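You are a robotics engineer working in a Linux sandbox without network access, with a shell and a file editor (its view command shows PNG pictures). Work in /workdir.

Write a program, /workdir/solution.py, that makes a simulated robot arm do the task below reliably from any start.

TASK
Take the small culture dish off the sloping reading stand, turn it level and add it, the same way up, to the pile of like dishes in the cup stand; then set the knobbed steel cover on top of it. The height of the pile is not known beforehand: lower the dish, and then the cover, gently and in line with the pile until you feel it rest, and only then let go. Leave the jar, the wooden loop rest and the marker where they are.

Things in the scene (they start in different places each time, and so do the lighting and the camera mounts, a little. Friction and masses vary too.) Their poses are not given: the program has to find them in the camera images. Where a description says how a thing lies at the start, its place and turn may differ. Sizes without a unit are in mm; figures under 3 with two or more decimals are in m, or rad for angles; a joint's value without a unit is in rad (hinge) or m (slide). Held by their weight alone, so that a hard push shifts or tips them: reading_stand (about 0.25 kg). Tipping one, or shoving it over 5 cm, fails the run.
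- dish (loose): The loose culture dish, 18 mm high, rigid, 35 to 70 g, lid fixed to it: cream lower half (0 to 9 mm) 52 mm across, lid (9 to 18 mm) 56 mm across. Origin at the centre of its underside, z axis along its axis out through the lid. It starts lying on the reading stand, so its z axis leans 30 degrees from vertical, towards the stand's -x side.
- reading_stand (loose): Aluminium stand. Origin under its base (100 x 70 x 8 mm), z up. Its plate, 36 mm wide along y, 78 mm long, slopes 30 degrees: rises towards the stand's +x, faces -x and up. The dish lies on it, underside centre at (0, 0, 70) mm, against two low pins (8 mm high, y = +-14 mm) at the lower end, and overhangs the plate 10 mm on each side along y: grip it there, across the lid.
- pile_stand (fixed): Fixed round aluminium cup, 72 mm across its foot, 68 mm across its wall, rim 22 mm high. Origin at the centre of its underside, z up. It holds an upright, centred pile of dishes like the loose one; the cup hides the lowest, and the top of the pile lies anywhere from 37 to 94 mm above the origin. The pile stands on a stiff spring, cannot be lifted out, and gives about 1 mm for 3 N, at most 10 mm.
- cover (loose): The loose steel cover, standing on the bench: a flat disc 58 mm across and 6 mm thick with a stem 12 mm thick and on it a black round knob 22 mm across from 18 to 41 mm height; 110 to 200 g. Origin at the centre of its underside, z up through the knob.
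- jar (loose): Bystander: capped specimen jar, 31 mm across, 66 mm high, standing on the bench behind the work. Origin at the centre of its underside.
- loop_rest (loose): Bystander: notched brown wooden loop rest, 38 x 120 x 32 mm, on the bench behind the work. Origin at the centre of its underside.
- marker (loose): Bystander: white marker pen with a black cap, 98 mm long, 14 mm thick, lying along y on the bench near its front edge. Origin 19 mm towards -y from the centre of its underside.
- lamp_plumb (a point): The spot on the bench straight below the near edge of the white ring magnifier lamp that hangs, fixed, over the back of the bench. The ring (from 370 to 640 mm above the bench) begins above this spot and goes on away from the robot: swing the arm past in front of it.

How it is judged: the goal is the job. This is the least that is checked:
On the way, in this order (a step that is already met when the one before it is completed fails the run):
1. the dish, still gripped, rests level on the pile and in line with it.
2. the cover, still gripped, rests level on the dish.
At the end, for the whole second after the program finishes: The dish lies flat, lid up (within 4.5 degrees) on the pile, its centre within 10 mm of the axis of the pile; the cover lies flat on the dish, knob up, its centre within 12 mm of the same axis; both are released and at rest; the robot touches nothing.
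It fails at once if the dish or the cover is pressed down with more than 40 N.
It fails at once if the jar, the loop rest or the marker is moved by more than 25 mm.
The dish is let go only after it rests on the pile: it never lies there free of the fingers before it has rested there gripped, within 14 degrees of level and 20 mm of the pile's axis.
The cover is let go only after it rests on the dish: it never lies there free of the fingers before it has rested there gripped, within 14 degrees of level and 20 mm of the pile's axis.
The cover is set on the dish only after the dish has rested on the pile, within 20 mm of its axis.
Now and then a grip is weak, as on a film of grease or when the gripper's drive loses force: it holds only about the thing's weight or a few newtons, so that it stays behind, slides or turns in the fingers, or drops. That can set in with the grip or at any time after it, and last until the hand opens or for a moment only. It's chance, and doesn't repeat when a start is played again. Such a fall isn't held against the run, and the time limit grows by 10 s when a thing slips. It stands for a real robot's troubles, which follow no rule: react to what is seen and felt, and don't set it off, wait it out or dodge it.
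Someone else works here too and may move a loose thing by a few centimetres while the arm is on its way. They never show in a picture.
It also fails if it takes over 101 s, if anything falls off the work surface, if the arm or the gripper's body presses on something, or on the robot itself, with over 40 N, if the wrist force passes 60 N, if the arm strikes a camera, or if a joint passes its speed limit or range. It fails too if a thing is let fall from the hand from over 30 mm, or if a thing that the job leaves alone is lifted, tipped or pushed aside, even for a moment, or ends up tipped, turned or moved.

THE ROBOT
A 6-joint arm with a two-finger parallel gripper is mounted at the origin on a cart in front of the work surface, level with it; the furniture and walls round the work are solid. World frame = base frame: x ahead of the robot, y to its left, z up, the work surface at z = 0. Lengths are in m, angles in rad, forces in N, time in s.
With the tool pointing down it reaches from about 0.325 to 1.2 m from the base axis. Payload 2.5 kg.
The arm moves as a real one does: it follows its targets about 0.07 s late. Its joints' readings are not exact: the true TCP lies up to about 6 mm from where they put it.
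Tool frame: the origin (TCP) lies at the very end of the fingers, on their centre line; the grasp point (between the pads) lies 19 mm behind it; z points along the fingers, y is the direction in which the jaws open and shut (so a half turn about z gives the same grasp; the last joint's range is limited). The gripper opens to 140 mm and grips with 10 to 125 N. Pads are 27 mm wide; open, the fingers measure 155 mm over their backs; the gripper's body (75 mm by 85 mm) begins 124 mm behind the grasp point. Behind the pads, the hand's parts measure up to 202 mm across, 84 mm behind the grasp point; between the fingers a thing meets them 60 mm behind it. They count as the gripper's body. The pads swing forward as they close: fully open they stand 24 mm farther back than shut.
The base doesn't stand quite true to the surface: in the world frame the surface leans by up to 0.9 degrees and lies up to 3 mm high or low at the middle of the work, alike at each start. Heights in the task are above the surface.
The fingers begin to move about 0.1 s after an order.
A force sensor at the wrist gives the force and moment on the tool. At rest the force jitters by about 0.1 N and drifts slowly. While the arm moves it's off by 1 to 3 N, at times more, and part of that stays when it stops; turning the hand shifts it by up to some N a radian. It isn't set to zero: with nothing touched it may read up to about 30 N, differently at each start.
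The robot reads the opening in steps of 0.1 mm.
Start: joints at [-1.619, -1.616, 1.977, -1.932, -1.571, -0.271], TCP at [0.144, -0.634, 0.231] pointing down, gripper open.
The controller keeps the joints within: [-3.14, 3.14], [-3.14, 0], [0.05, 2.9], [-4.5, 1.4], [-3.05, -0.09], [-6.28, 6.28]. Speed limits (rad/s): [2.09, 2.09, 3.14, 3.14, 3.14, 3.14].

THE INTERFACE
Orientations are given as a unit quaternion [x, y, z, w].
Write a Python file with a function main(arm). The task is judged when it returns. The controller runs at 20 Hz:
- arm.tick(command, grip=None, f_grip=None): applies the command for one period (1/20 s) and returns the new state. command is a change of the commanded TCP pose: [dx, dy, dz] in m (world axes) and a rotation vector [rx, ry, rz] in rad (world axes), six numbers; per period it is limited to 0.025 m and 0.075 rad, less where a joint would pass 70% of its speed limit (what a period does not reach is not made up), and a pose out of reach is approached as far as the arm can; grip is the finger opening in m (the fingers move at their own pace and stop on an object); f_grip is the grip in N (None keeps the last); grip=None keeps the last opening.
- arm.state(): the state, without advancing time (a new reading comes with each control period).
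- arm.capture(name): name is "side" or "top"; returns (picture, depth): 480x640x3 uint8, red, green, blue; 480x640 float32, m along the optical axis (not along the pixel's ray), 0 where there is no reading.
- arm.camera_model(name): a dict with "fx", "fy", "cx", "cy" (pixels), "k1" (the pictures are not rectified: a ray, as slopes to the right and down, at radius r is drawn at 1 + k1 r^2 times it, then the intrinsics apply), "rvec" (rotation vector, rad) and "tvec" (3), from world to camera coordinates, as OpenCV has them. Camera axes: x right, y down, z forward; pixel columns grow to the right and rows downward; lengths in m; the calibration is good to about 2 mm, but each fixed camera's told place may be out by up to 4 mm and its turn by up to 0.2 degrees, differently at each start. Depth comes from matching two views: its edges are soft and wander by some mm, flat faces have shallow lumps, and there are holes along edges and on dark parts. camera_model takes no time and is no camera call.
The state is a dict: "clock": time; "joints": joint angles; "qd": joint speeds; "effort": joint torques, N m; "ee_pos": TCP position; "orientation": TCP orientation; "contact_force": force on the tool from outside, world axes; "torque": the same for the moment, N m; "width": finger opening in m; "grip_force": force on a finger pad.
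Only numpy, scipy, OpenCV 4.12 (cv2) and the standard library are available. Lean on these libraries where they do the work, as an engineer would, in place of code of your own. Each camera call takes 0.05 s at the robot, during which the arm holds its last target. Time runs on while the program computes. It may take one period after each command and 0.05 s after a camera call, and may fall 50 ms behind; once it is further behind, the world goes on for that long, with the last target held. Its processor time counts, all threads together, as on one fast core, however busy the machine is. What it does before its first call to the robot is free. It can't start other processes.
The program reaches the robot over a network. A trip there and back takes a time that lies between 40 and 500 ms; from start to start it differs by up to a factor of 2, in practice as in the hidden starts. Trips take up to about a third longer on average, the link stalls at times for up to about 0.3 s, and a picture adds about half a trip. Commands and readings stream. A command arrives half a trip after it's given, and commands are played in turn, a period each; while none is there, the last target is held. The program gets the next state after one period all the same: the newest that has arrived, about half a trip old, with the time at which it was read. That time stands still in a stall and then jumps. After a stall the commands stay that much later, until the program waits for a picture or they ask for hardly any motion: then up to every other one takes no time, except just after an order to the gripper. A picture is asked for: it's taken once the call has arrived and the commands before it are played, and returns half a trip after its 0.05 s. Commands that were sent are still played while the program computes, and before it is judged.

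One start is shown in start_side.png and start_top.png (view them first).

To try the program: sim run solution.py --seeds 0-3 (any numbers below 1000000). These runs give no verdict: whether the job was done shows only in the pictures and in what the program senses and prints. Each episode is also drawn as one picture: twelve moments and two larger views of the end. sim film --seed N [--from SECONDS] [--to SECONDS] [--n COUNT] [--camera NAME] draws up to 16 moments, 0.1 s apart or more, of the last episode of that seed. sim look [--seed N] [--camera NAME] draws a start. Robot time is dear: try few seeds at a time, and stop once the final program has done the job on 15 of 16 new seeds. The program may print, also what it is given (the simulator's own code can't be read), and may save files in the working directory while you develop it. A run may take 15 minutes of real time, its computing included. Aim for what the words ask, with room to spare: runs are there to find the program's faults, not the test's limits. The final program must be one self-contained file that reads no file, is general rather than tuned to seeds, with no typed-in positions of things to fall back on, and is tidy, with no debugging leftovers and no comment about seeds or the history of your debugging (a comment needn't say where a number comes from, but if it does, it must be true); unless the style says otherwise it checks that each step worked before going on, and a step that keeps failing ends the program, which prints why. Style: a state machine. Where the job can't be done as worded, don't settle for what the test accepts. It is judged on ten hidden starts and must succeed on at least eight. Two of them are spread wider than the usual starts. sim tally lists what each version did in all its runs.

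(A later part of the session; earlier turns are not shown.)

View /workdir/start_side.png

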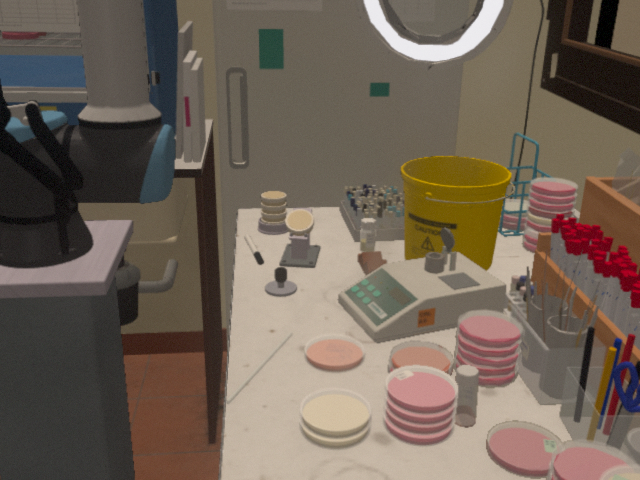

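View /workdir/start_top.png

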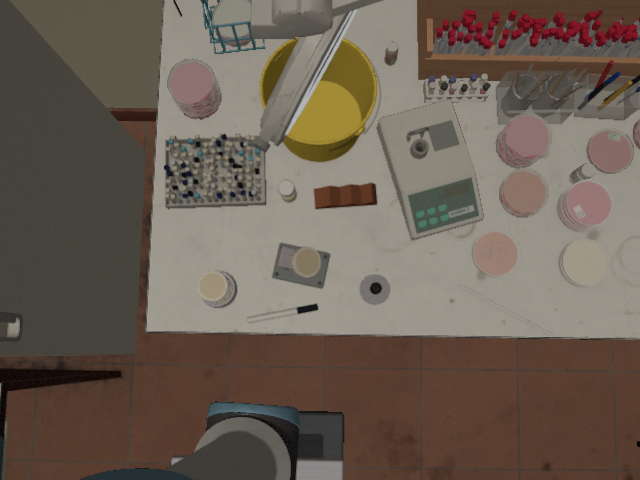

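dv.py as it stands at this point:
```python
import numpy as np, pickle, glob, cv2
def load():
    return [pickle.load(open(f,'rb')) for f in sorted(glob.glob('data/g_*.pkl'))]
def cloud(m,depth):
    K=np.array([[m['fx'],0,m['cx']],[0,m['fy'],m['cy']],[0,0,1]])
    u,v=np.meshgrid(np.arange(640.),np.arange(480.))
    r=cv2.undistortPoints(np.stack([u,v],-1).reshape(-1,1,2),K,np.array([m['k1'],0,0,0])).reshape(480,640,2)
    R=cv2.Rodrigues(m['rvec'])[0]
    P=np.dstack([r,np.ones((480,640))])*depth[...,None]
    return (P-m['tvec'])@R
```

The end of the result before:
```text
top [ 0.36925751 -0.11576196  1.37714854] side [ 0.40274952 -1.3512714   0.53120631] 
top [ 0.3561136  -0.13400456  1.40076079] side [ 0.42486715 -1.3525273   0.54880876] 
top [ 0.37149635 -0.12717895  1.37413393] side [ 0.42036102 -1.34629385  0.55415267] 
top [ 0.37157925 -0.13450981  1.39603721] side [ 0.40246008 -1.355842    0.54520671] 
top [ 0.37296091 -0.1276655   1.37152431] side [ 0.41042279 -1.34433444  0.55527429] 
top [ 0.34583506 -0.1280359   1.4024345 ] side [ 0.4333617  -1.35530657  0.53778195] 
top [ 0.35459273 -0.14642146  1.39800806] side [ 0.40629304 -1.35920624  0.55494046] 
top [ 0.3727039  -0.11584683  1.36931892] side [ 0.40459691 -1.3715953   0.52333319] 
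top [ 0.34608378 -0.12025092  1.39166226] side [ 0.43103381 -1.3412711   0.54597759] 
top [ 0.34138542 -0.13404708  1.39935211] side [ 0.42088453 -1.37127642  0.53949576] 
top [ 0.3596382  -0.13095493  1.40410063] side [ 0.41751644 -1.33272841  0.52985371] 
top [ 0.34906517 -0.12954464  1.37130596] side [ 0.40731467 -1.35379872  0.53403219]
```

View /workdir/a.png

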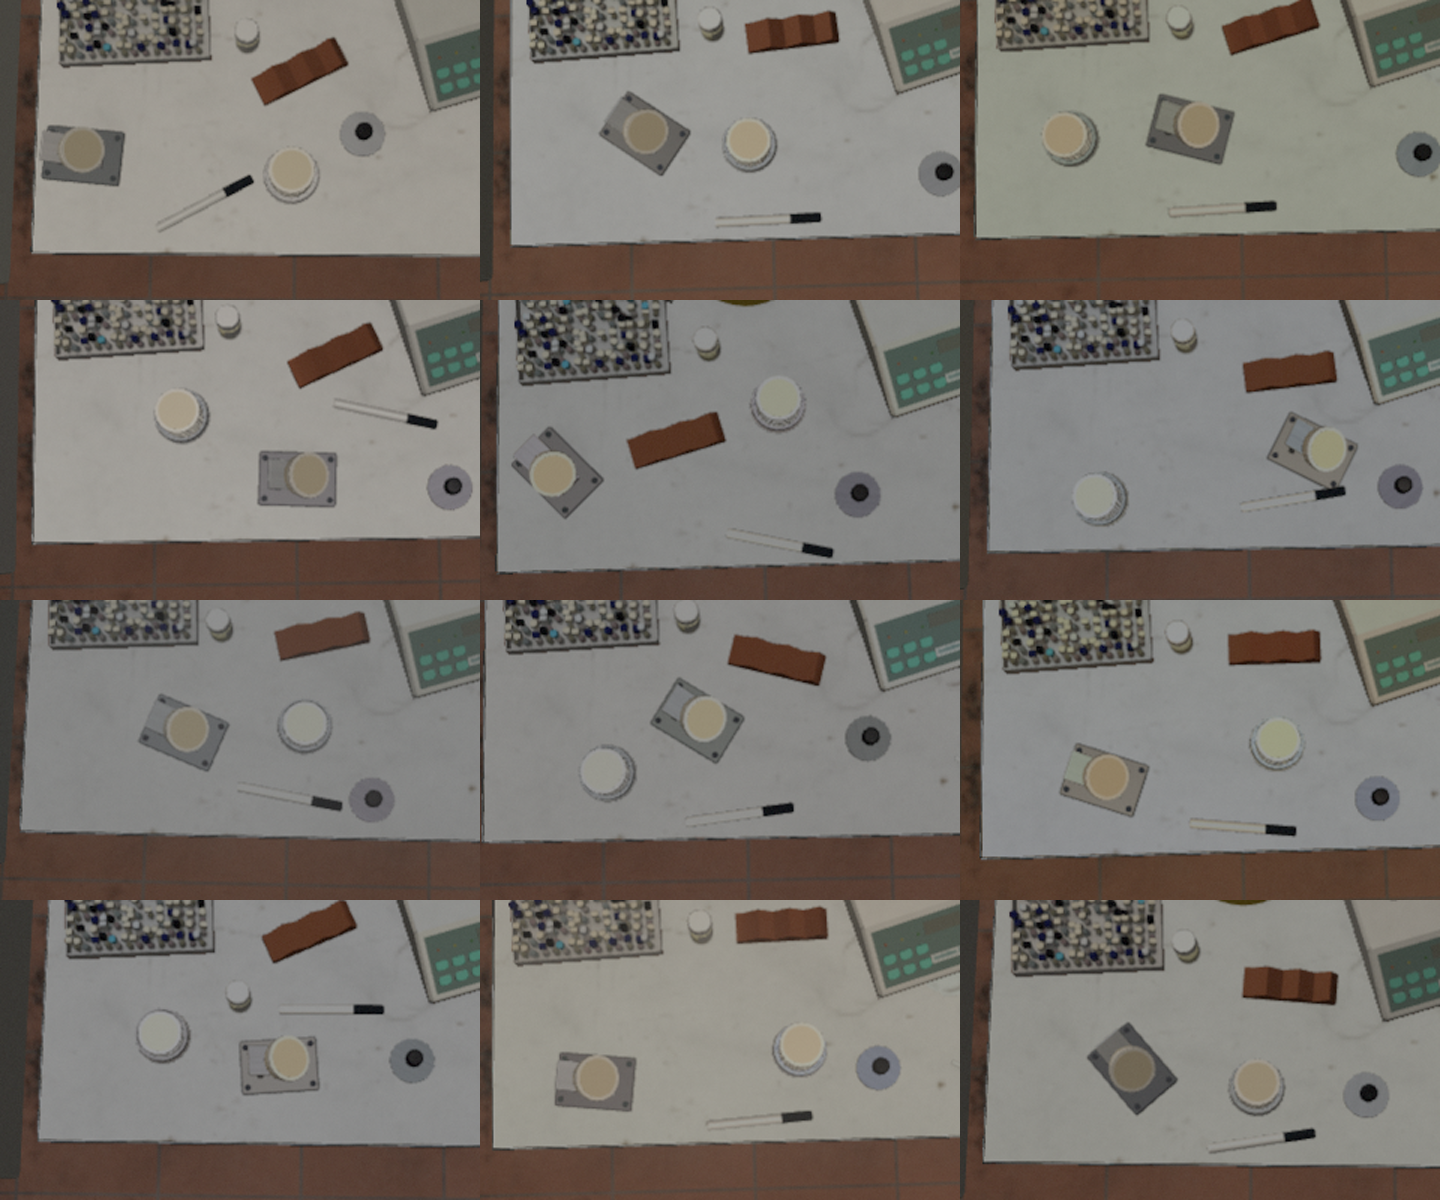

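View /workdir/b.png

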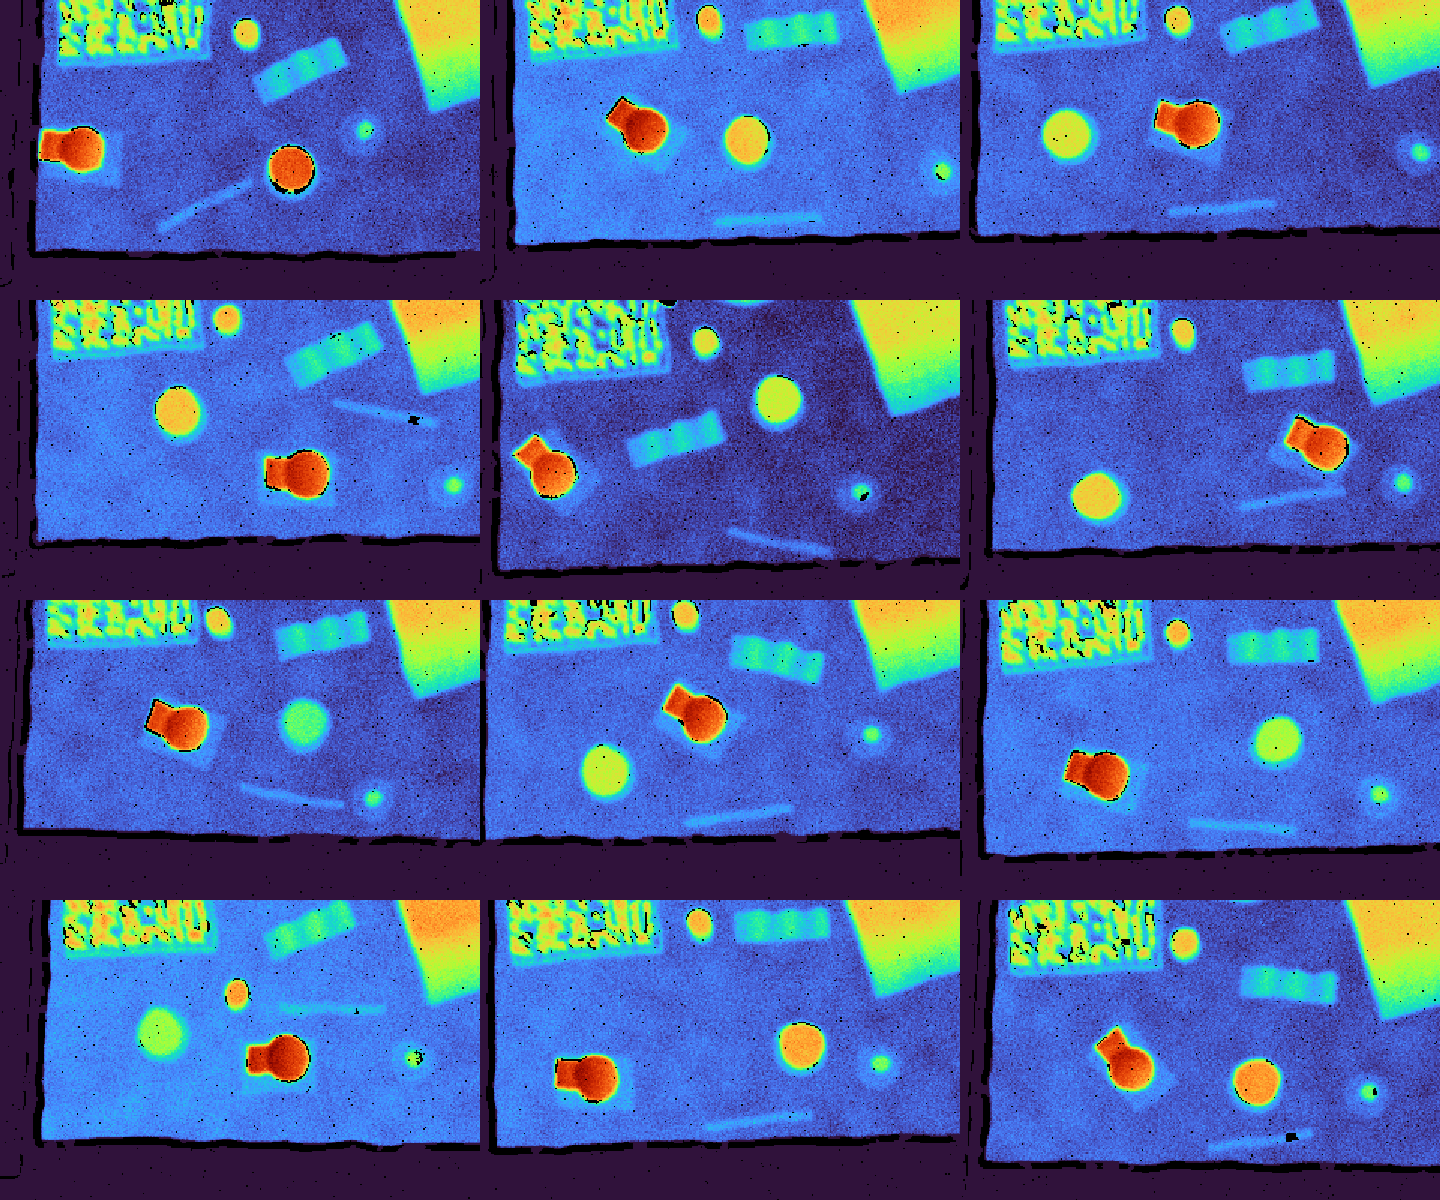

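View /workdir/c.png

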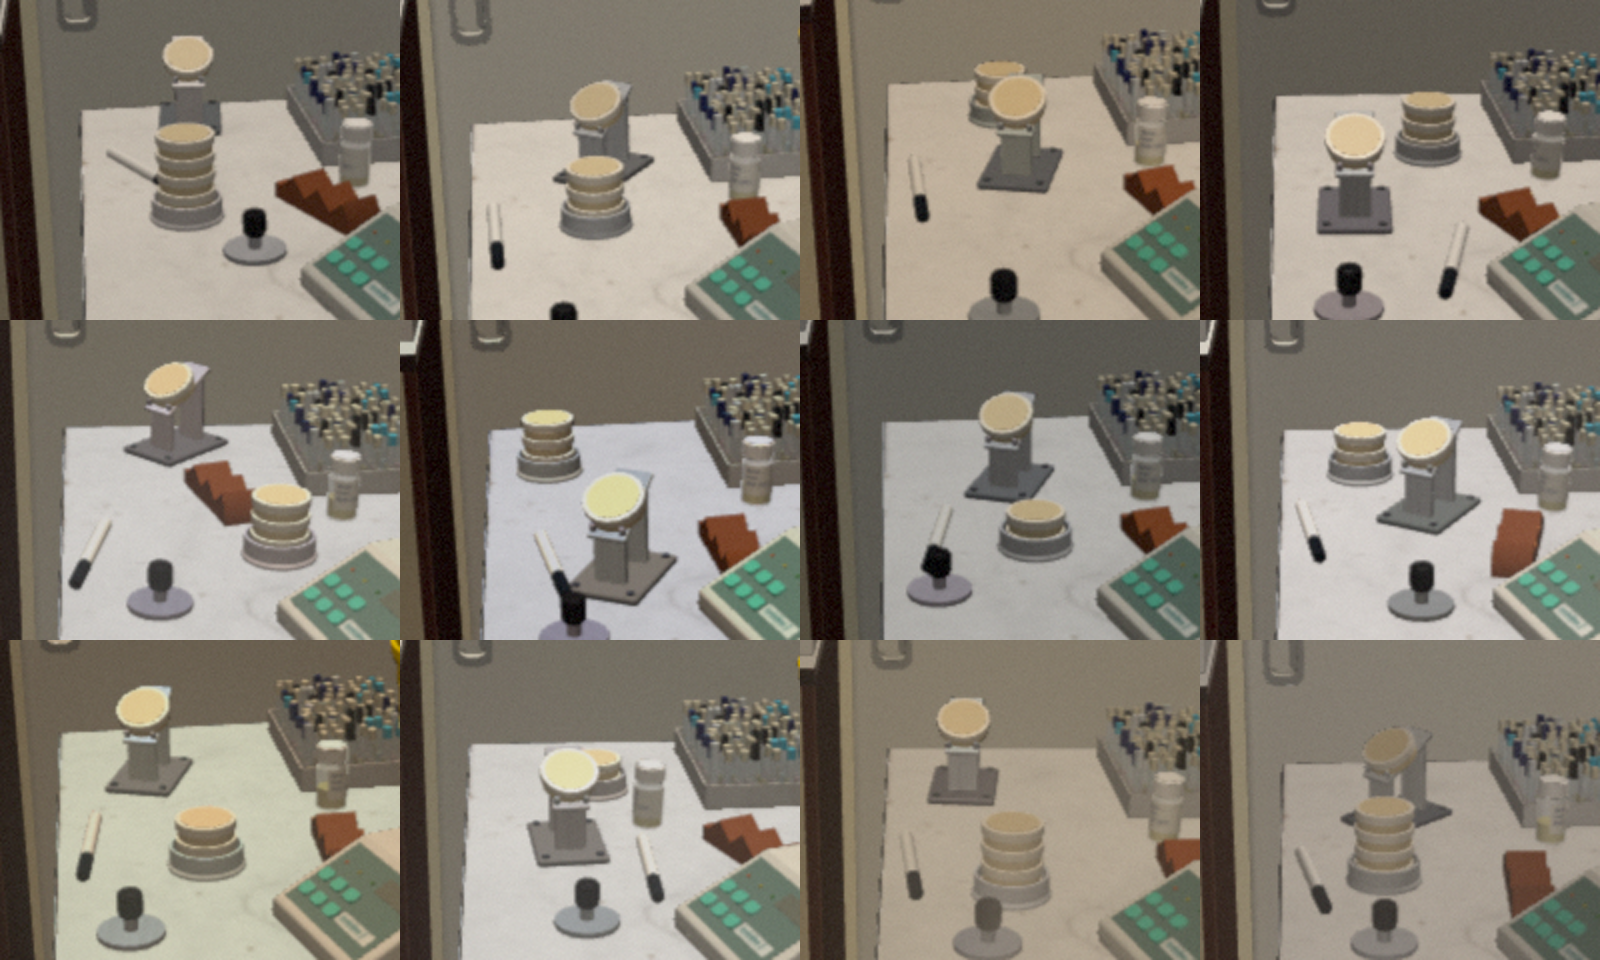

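```bash
cd /workdir; cat > v2.py <<'E'
from dv import *
D=load()
d=D[0]
H=np.full((800,600),-.2)
for n in ('top','side'):
    im,de=d[n][0]; P=cloud(d[n+'_m'],de)[de>0]
    P=P[(P[:,2]<.8)]
    i=((0.7-P[:,1])/.002).astype(int); j=((P[:,0]+.1)/.002).astype(int)
    ok=(i>=0)&(i<800)&(j>=0)&(j<600)
    np.maximum.at(H,(i[ok],j[ok]),P[ok,2])
H=cv2.dilate(H,np.ones((2,2)))
h=cv2.applyColorMap(np.clip((H+.05)/.65*255,0,255).astype('u1'),cv2.COLORMAP_TURBO)
for x in np.arange(0,1.1,.1): j=int((x+.1)/.002); cv2.line(h,(j,0),(j,800),(255,255,255),1); cv2.putText(h,'%.1f'%x,(j,12),0,.4,(255,255,255))
for y in np.arange(-.8,.7,.1): i=int((.7-y)/.002); cv2.line(h,(0,i),(600,i),(255,255,255),1); cv2.putText(h,'%.1f'%y,(0,i),0,.4,(255,255,255))
cv2.imwrite('a.png',h)
for d in D:
  for n in ('top','side'):
    Ps=[cloud(d[n+'_m'],c[1]) for c in d[n]]
    P=Ps[0]
    m=(P[...,0]>.42)&(P[...,0]<.62)&(P[...,1]>-.4)&(P[...,1]<.28)&(abs(P[...,2])<.02)&(d[n][1][1]>0)
    for k in range(5):
        A=np.c_[P[m][:,:2]-[.5,0.05],np.ones(m.sum())];c=np.linalg.lstsq(A,P[m][:,2],rcond=None)[0]
        r=P[...,2]-(P[...,:2]-[.5,.05])@c[:2]-c[2]; s=r[m].std(); m&=abs(r)<2.5*s
    print(n,np.round(np.degrees(c[:2]),2),'z %.1f sd %.1f  frame diff %.1f'%(c[2]*1e3,s*1e3,1e3*(d[n][0][1]-d[n][1][1])[m].std()/1.414),end=' | ')
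  print()
ims=[]
for k,(u,v) in {1:(241,247),5:(358,260),11:(245,275),6:(320,250)}.items():
    d=D[k];im,de=d['top'][0]
    ims.append(cv2.resize(im[v-40:v+40,u-50:u+110,::-1],None,fx=5,fy=5,interpolation=cv2.INTER_CUBIC))
cv2.imwrite('b.png',cv2.convertScaleAbs(np.vstack([np.hstack(ims[:2]),np.hstack(ims[2:])]),alpha=1.3))
E
python3 v2.py
```

View /workdir/a.png

View /workdir/b.png

```text
top [-0.05  0.61] z 2.3 sd 3.2  frame diff 3.0 | side [-0.31  0.71] z 4.9 sd 1.7  frame diff 3.7 | 
top [-0.28  0.64] z 9.0 sd 3.1  frame diff 3.1 | side [-0.29  0.71] z 6.3 sd 1.7  frame diff 3.6 | 
top [-0.16  0.78] z 3.4 sd 3.1  frame diff 2.9 | side [0.   0.52] z 4.2 sd 1.7  frame diff 3.2 | 
top [-0.62  0.4 ] z 7.1 sd 3.3  frame diff 3.0 | side [-0.71  0.26] z -0.6 sd 2.8  frame diff 3.7 | 
top [-0.21  0.64] z -0.8 sd 3.1  frame diff 3.0 | side [-0.51  0.62] z 5.6 sd 2.1  frame diff 3.3 | 
top [-0.76  0.43] z 2.5 sd 3.2  frame diff 3.0 | side [-0.68  0.51] z 8.6 sd 2.6  frame diff 3.5 | 
top [-0.24  0.48] z 3.7 sd 3.2  frame diff 3.1 | side [0.36 0.76] z 7.1 sd 2.1  frame diff 3.5 | 
top [0.09 0.41] z 4.8 sd 3.0  frame diff 2.9 | side [-0.18  0.59] z 5.3 sd 2.1  frame diff 3.2 | 
top [-0.51  0.48] z 7.0 sd 3.2  frame diff 3.0 | side [-0.8   0.52] z 5.6 sd 1.9  frame diff 3.3 | 
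top [-0.08  0.49] z 11.4 sd 3.2  frame diff 3.0 | side [-0.77  0.59] z 5.5 sd 2.3  frame diff 3.6 | 
top [-0.39  0.76] z 7.1 sd 3.1  frame diff 3.1 | side [-0.21  0.61] z 8.7 sd 1.9  frame diff 3.3 | 
top [-0.3  0.5] z 3.6 sd 3.1  frame diff 2.9 | side [-0.42  0.58] z 8.4 sd 2.0  frame diff 3.3 |
```

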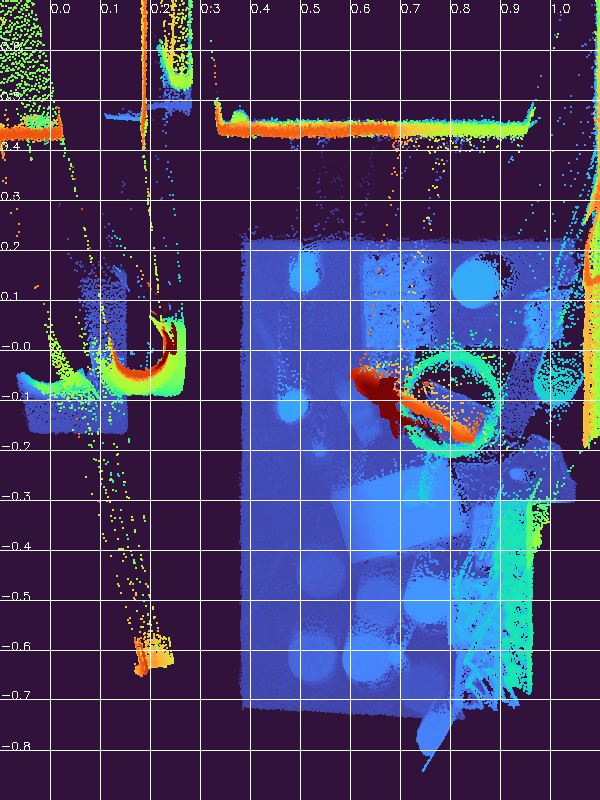

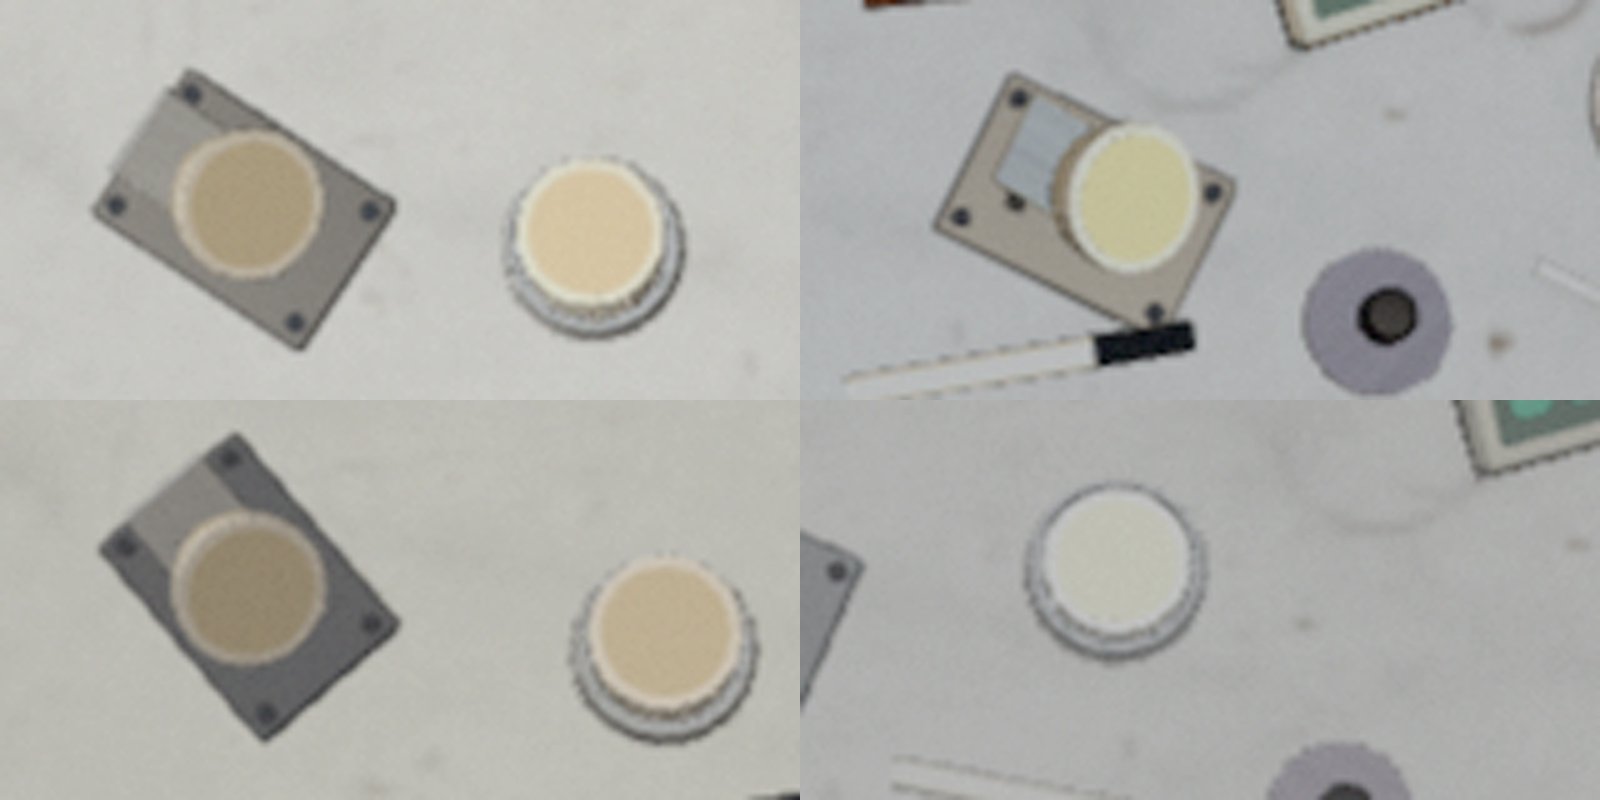

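```bash
cd /workdir; cat > v3.py <<'E'
from dv import *
D=load()
def fk(q):
    d=[.1807,0,0,.17415,.11985,.11655];a=[0,-.6127,-.57155,0,0,0];al=[np.pi/2,0,0,np.pi/2,-np.pi/2,0]
    T=np.diag([-1.,-1,1,1]);o=[]
    for i in range(6):
        c,s,ca,sa=np.cos(q[i]),np.sin(q[i]),np.cos(al[i]),np.sin(al[i])
        T=T@np.array([[c,-s*ca,s*sa,a[i]*c],[s,c*ca,-c*sa,a[i]*s],[0,sa,ca,d[i]],[0,0,0,1]]);o.append(T)
    return o
for T in fk(D[0]['state']['joints']):print(T[:3,3])
print(T)
for d in D:
    de=np.median([c[1] for c in d['top']],0)
    P=cloud(d['top_m'],de)
    m=(P[...,0]>.38)&(P[...,0]<.7)&(P[...,1]>-.4)&(P[...,1]<.25)&(P[...,2]>.03)&(P[...,2]<.15)&(de>0)
    n,l,st,_=cv2.connectedComponentsWithStats(m.astype('u1'))
    for i in range(1,n):
        if 30<st[i,4]<1500:
            p=P[l==i].mean(0)
            if p[0]<.6: print(np.round(p*1e3).astype(int),st[i,4],end='  ')
    m=(P[...,0]>.45)&(P[...,2]>.3)&(P[...,2]<.8)&(de>0)&(abs(P[...,1])<.3)
    Q=P[m];print('lamp',np.round(Q[np.argsort(Q[:,0])[:20]].mean(0),3))
E
python3 v3.py
```

```text
[0.     0.     0.1807]
[0.00134372 0.02784402 0.79276552]
[-0.02442959 -0.50621957  0.5908219 ]
[ 0.14951798 -0.51461408  0.5908219 ]
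[ 0.14374088 -0.63432477  0.59081861]
[ 0.14374074 -0.63432156  0.47426861]
[[-9.75277090e-01 -2.20985516e-01 -1.16335623e-06  1.43740740e-01]
 [-2.20985516e-01  9.75277089e-01  2.75014368e-05 -6.34321562e-01]
 [-4.94282452e-06  2.70786062e-05 -1.00000000e+00  4.74268612e-01]
 [ 0.00000000e+00  0.00000000e+00  0.00000000e+00  1.00000000e+00]]
[509 154  82] 1055  [ 538 -200   37] 67  [ 485 -108   81] 774  lamp [ 0.599 -0.051  0.531]
[524  42  85] 1046  [506 -91  62] 797  [ 463 -335   41] 103  lamp [ 0.599 -0.049  0.536]
[513 -53  81] 1087  [504  99  55] 835  [ 476 -337   36] 76  lamp [ 0.593 -0.05   0.53 ]
[541  22  62] 785  [ 460 -129   85] 1055  [ 447 -322   40] 86  lamp [ 0.595 -0.053  0.533]
[ 582 -137   54] 777  [503 143  80] 1043  [ 466 -236   37] 71  lamp [ 0.594 -0.048  0.527]
[ 505 -206   79] 985  [447  70  60] 829  [ 458 -315   37] 77  lamp [ 0.593 -0.051  0.529]
[ 526 -146   39] 609  [513   8  83] 969  [ 431 -234   37] 78  lamp [ 0.595 -0.05   0.532]
[528 -55  83] 1070  [ 506 -269   39] 72  [463  58  53] 856  lamp [ 0.593 -0.052  0.531]
[ 517 -164   49] 748  [477  56  85] 1078  [ 446 -290   41] 97  lamp [ 0.595 -0.052  0.532]
[568 -38  64] 288  [522  60  45] 765  [486 -93  85] 1097  [ 494 -261   43] 121  lamp [ 0.599 -0.049  0.538]
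[ 498 -179   67] 814  [464  83  84] 1100  [ 475 -279   40] 97  lamp [ 0.594 -0.051  0.532]
[495  31  81] 1082  [ 473 -126   69] 817  [ 466 -265   41] 79  lamp [ 0.591 -0.051  0.531]
```

```bash
cd /workdir; cat > exp1.py <<'E'
import numpy as np, pickle, time
from scipy.spatial.transform import Rotation as Rot
class M:
    def __init__(s,arm):
        s.arm=arm; st=arm.state(); s.p=np.array(st['ee_pos']); s.R=Rot.from_quat(st['orientation']); s.log=[]
    def step(s,p,R,**k):
        st=s.arm.tick(np.r_[p-s.p,(R*s.R.inv()).as_rotvec()],**k); s.p=np.array(p); s.R=R
        s.log.append((st,s.p,s.R.as_quat())); return st
    def go(s,p,R=None,v=.25,w=.7):
        R=s.R if R is None else R
        p=np.array(p,float);p0,R0=s.p,s.R; rv=(R*R0.inv()).as_rotvec()
        T=max(1.5*np.linalg.norm(p-p0)/v,1.5*np.linalg.norm(rv)/w,.5);n=int(T*20)+1
        for i in range(1,n+1):
            t=i/n;t=t*t*(3-2*t); s.step(p0+(p-p0)*t,Rot.from_rotvec(rv*t)*R0)
    def wait(s,T,**k):
        for i in range(int(T*20)): st=s.step(s.p,s.R,**k)
        return st
def down(yaw,tilt=0,az=0):
    R=Rot.from_euler('z',yaw,degrees=True)*Rot.from_matrix([[0,-1,0],[-1,0,0],[0,0,-1]])
    return Rot.from_rotvec(np.radians(tilt)*np.array([-np.sin(np.radians(az)),np.cos(np.radians(az)),0]))*R
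def main(arm):
    m=M(arm); out={'m':{n:arm.camera_model(n) for n in('top','side')},'shots':[]}
    def shot(tag):
        m.wait(.8)
        c={n:arm.capture(n) for n in('top','side')}
        st=m.wait(.1); print(tag,st['clock'],np.round((st['ee_pos']-m.p)*1e3,2),np.degrees((Rot.from_quat(st['orientation'])*m.R.inv()).as_rotvec()).round(2),st['width'],st['contact_force'].round(2),st['grip_force'])
        out['shots'].append((tag,st,c))
    shot('start')
    m.go([.44,-.36,.2],down(0)); shot('a')
    m.wait(.8,grip=.09); shot('a90')
    m.wait(.8,grip=.056); shot('a56')
    m.wait(.8,grip=.0); shot('a0')
    m.go([.44,-.36,.16],down(0,35,-90)); shot('tilt-y')
    m.go([.44,-.36,.16],down(0,30,90)); shot('tilt+y')
    m.wait(.8,grip=.08)
    m.go([.48,-.15,.15],down(0)); shot('b')
    m.go([.48,.05,.15],down(0)); shot('c')
    m.go([.5,.11,.15],down(0,30,-90)); shot('d')
    m.go([.48,-.1,.15],down(0,30,-90)); shot('e')
    m.go([.48,-.1,.15],down(0,25,90)); shot('f')
    for v in (.004,.01):
        for i in range(60): m.step(m.p-[0,0,v/20],m.R)
        m.wait(1.5)
    out['log']=m.log
    pickle.dump(out,open('/workdir/data/e1.pkl','wb'))
E
sim run exp1.py --seeds 0-0; cat > v4.py <<'E'
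from dv import *
o=pickle.load(open('data/e1.pkl','rb'))
for n in('top','side'):
    m=o['m'][n];K=np.array([[m['fx'],0,m['cx']],[0,m['fy'],m['cy']],[0,0,1]]);ims=[]
    for tag,st,c in o['shots']:
        uv=cv2.projectPoints(st['ee_pos'][None],m['rvec'],m['tvec'],K,np.array([m['k1'],0,0,0]))[0].ravel()
        cc=uv+([0,-25] if n=='side' else [0,0])
        im=cv2.getRectSubPix(c[n][0][...,::-1].copy(),(133,133),tuple(cc));im=cv2.resize(im,None,fx=3,fy=3,interpolation=cv2.INTER_CUBIC)
        im=(255*(im/255.)**.7).astype('u1')
        cv2.circle(im,tuple(((uv-cc)*3+199).astype(int)),2,(0,0,255),-1);cv2.putText(im,tag,(5,20),0,.7,(0,255,255),2);ims.append(im)
    cv2.imwrite(n+'.png',np.vstack([np.hstack(ims[i:i+4]) for i in range(0,12,4)]))
E
python3 v4.py
```

View /workdir/side.png

View /workdir/top.png

```text
seed 0: ran (47.13 s, 0.06 s of it while the program computed)
  peaks (forces smoothed over 0.04 s; joint_speed as a share of its limit): {'wrist_N': 3.04, 'joint_speed': 0.23}
  printed:
    start 1.5667 [ 0.01 -0.01  0.01] [-0.  0. -0.] 0.139944 [ 2.91  5.51 -9.32] 0.0
    a 5.6667 [ 0.01 -0.01 -0.02] [ 0.  0. -0.] 0.139944 [ 2.94  5.43 -9.36] 0.0
    a90 8.2 [0.03 0.01 0.01] [ 0. -0.  0.] 0.089964 [ 3.02  5.42 -9.51] 0.0
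    a56 10.625 [ 0.   -0.02  0.01] [-0.  0. -0.] 0.056049 [ 2.9   5.46 -9.4 ] 0.0
    a0 13.1083 [ 0.02 -0.01  0.02] [-0.  0. -0.] 0.0 [ 3.01  5.5  -9.51] 0.0
    tilt-y 16.1083 [ 0.   -0.03  0.02] [-0.  0. -0.] 0.0 [ 3.06  5.42 -8.8 ] 0.0
    tilt+y 20.2417 [-0.01 -0.02 -0.01] [-0.  0. -0.] 0.0 [ 3.16  5.27 -9.63] 0.0
    b 24.025 [ 0.01 -0.02  0.02] [-0. -0. -0.] 0.079968 [ 3.11  5.65 -9.22] 0.0
    c 26.9167 [ 0.01 -0.    0.02] [-0.  0.  0.] 0.079968 [ 3.05  5.47 -9.1 ] 0.0
    d 29.7333 [ 0.02 -0.06  0.02] [-0.  0. -0.] 0.079968 [ 3.19  5.41 -8.75] 0.0
    e 32.8 [ 0.   -0.02  0.01] [-0.  0. -0.] 0.079968 [ 3.13  5.64 -8.82] 0.0
    f 36.55 [ 0.01 -0.01  0.02] [-0.  0.  0.] 0.079968 [ 3.09  5.37 -9.61] 0.0
seed 0 drawn, picture: /workdir/pics/film_13_0.png
1 run
```

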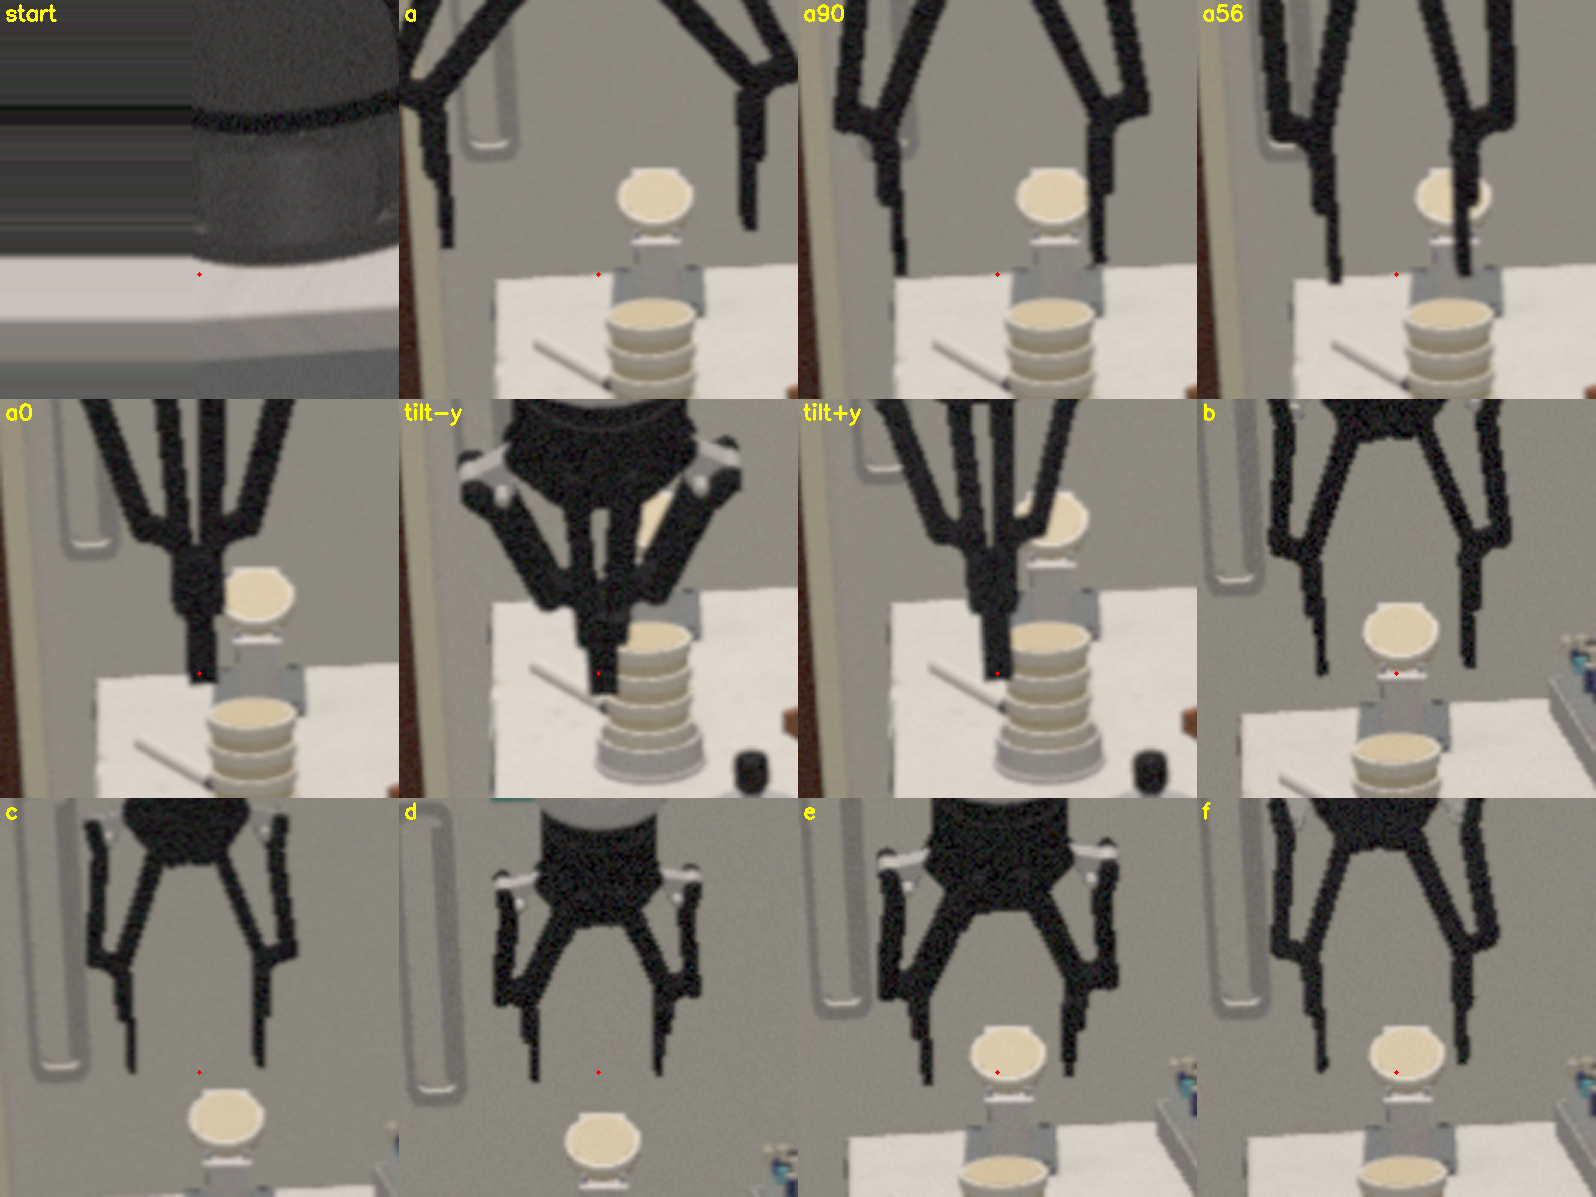

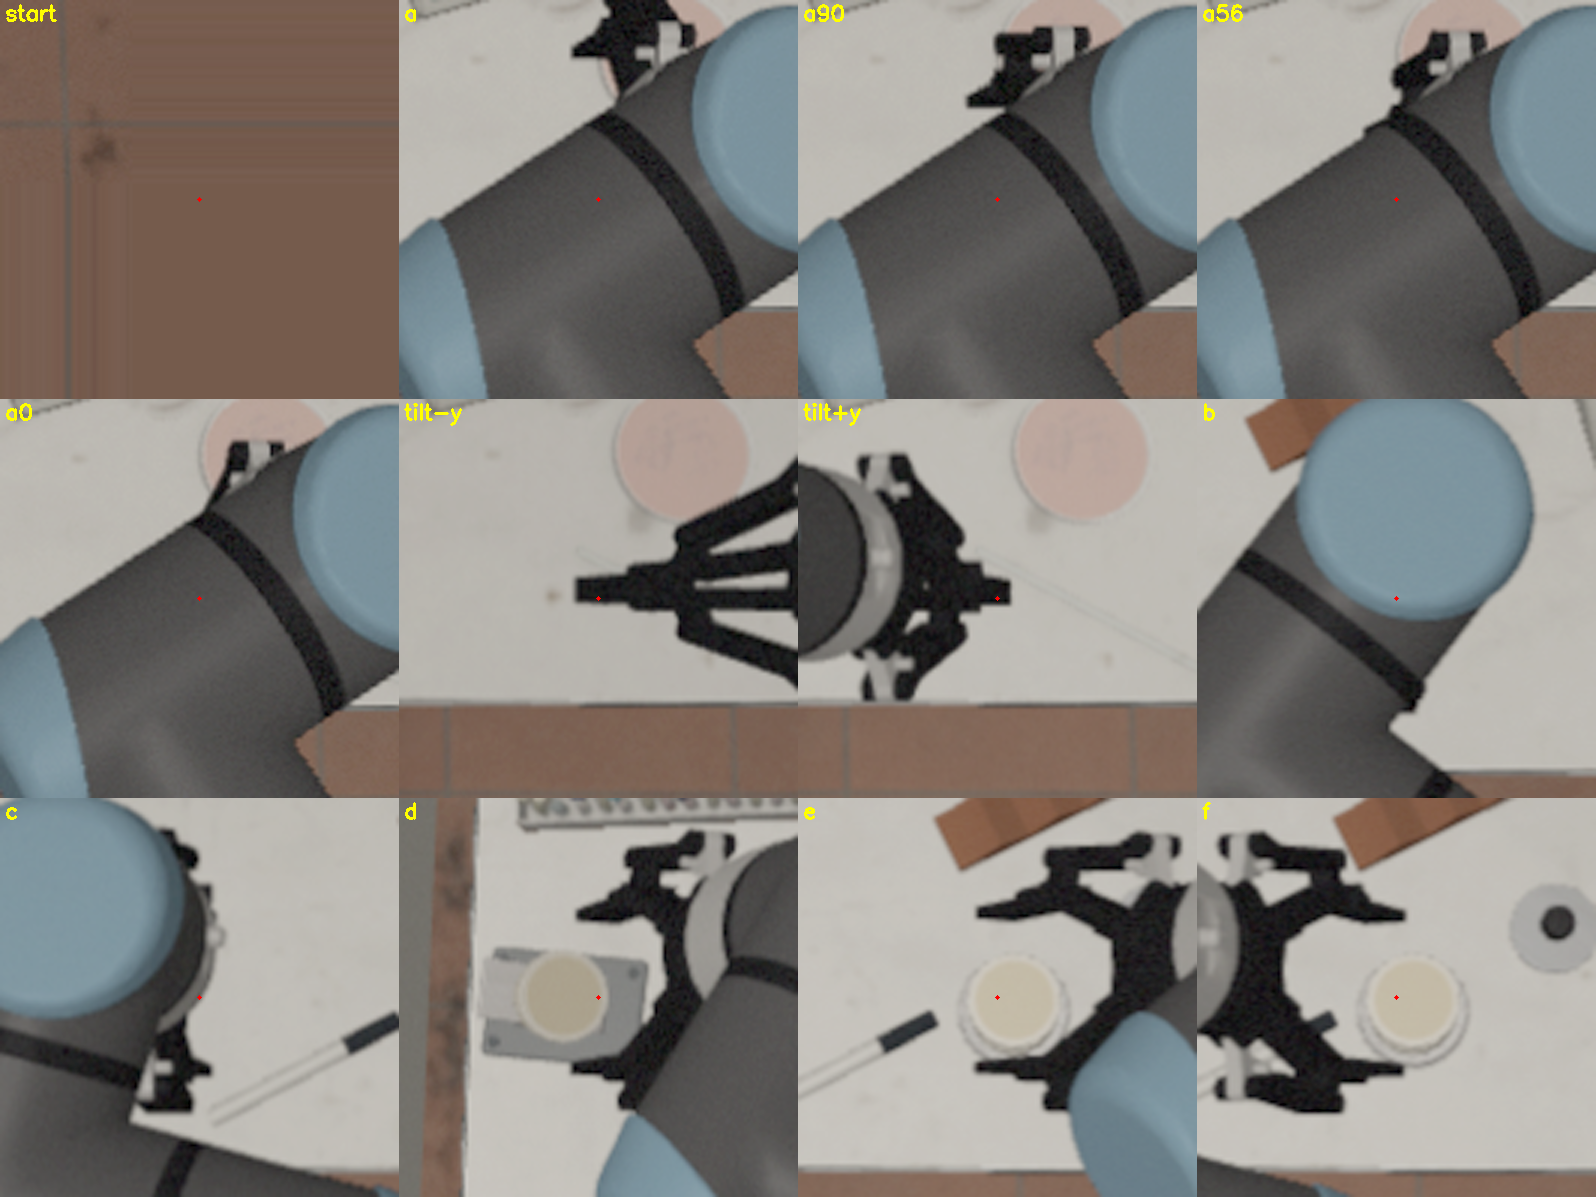

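```bash
cd /workdir; python3 -c "import matplotlib" ; cat > v5.py <<'E'
from dv import *
o=pickle.load(open('data/e1.pkl','rb'))
L=o['log']
def plot(series,t,fn,W=1600,H=250):
    ims=[]
    for name,ys in series:
        im=np.full((H,W,3),255,'u1');ys=np.atleast_2d(np.array(ys).T);lo,hi=ys.min(),ys.max()+1e-9
        for y,c in zip(ys,[(0,0,255),(0,160,0),(255,0,0)]):
            cv2.polylines(im,[np.c_[(t-t[0])/(t[-1]-t[0])*W,H-5-(y-lo)/(hi-lo)*(H-10)].astype(np.int32)],False,c)
        cv2.putText(im,'%s %.3f..%.3f t %.1f-%.1f'%(name,lo,hi,t[0],t[-1]),(5,15),0,.5,(0,0,0));ims.append(im)
    cv2.imwrite(fn,np.vstack(ims))
t=np.array([l[0]['clock'] for l in L]);F=np.array([l[0]['contact_force'] for l in L]);F-=F[0]
plot([('F',F),('p',[l[0]['ee_pos'] for l in L]),('w',[l[0]['width'] for l in L])],t,'a.png')
print(F[-190:,2].round(2))
print([round((l[0]['ee_pos'][2]-l[1][2])*1e3,2) for l in L[-190::5]])
from scipy.spatial.transform import Rotation as Rot
# rectify finger views into the tool's y-z plane
ims=[]
for n,ks in (('side',[1,2,3,4,7]),):
  m=o['m'][n];K=np.array([[m['fx'],0,m['cx']],[0,m['fy'],m['cy']],[0,0,1]])
  for k in [2,3,4,11]:
    tag,st,c=o['shots'][k];R=Rot.from_quat(st['orientation']).as_matrix()
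    yy,zz=np.meshgrid(np.arange(-.09,.09,.0004),np.arange(-.2,.02,.0004))
    P=st['ee_pos']+yy[...,None]*R[:,1]+zz[...,None]*R[:,2]
    uv=cv2.projectPoints(P.reshape(-1,3),m['rvec'],m['tvec'],K,np.array([m['k1'],0,0,0]))[0].reshape(*yy.shape,2).astype('f4')
    im=cv2.remap(c[n][0][...,::-1].copy(),uv,None,cv2.INTER_CUBIC)
    im[::25]=(im[::25]*.6+[0,100,0]).astype('u1');im[:,::25]=(im[:,::25]*.6+[0,100,0]).astype('u1');im[500]=(0,0,255);im[:,225]=(0,0,255)
    ims.append(im)
cv2.imwrite('b.png',np.hstack(ims))
E
python3 v5.py
```

View /workdir/a.png

View /workdir/b.png

```text
[-0.24 -0.11 -0.29 -0.31 -0.26 -0.22 -0.3  -0.28 -0.25 -0.31 -0.2  -0.41
 -0.36 -0.33 -0.23 -0.1  -0.28 -0.3  -0.15 -0.48 -0.38 -0.38 -0.21 -0.21
 -0.22 -0.25 -0.04 -0.26 -0.23 -0.29 -0.26 -0.28 -0.2  -0.17 -0.05 -0.18
  0.13  0.06 -0.21 -0.26 -0.06 -0.2   0.03 -0.21 -0.26 -0.08 -0.06 -0.06
 -0.2  -0.05 -0.21 -0.4  -0.36 -0.25 -0.19 -0.15 -0.1  -0.22 -0.2  -0.4
 -0.29 -0.11 -0.37 -0.25 -0.42 -0.14 -0.21 -0.1  -0.11 -0.16 -0.36 -0.21
 -0.18 -0.19 -0.13 -0.18 -0.15 -0.01 -0.17 -0.1  -0.25 -0.11 -0.26 -0.18
 -0.2  -0.14 -0.15 -0.2  -0.25 -0.11 -0.11 -0.15 -0.03 -0.1   0.03 -0.22
 -0.14 -0.22 -0.16 -0.09 -0.14 -0.16 -0.17 -0.21 -0.17 -0.05 -0.02 -0.43
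 -0.41 -0.12 -0.22 -0.16 -0.27 -0.23 -0.12 -0.27 -0.15 -0.27 -0.28 -0.4
 -0.27 -0.21 -0.2  -0.34 -0.15 -0.26 -0.21 -0.33 -0.1  -0.25 -0.11 -0.2
 -0.1  -0.36 -0.15 -0.19 -0.27 -0.37 -0.2  -0.16 -0.07 -0.2  -0.11  0.04
  0.08  0.1  -0.41 -0.3  -0.21 -0.16 -0.3  -0.11 -0.08 -0.11  0.05 -0.1
 -0.13 -0.13 -0.16  0.   -0.22 -0.33 -0.17 -0.06 -0.44 -0.44 -0.48 -0.52
 -0.27 -0.37 -0.28 -0.2  -0.35 -0.35 -0.24 -0.31 -0.19 -0.21 -0.36 -0.11
 -0.31 -0.41 -0.26 -0.28 -0.23 -0.31 -0.22 -0.25 -0.33 -0.3 ]
[np.float64(-0.09), np.float64(0.03), np.float64(0.21), np.float64(1.14), np.float64(1.32), np.float64(1.34), np.float64(1.33), np.float64(1.34), np.float64(1.23), np.float64(1.19), np.float64(1.27), np.float64(1.26), np.float64(1.3), np.float64(1.3), np.float64(1.21), np.float64(0.05), np.float64(0.01), np.float64(0.01), np.float64(-0.0), np.float64(0.03), np.float64(0.5), np.float64(2.95), np.float64(3.26), np.float64(3.09), np.float64(3.18), np.float64(3.51), np.float64(3.35), np.float64(3.18), np.float64(3.28), np.float64(3.35), np.float64(3.58), np.float64(3.49), np.float64(2.85), np.float64(0.87), np.float64(-0.0), np.float64(0.03), np.float64(0.0), np.float64(0.02)]
Traceback (most recent call last):
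  File "<string>", line 1, in <module>
    import matplotlib
ModuleNotFoundError: No module named 'matplotlib'
```

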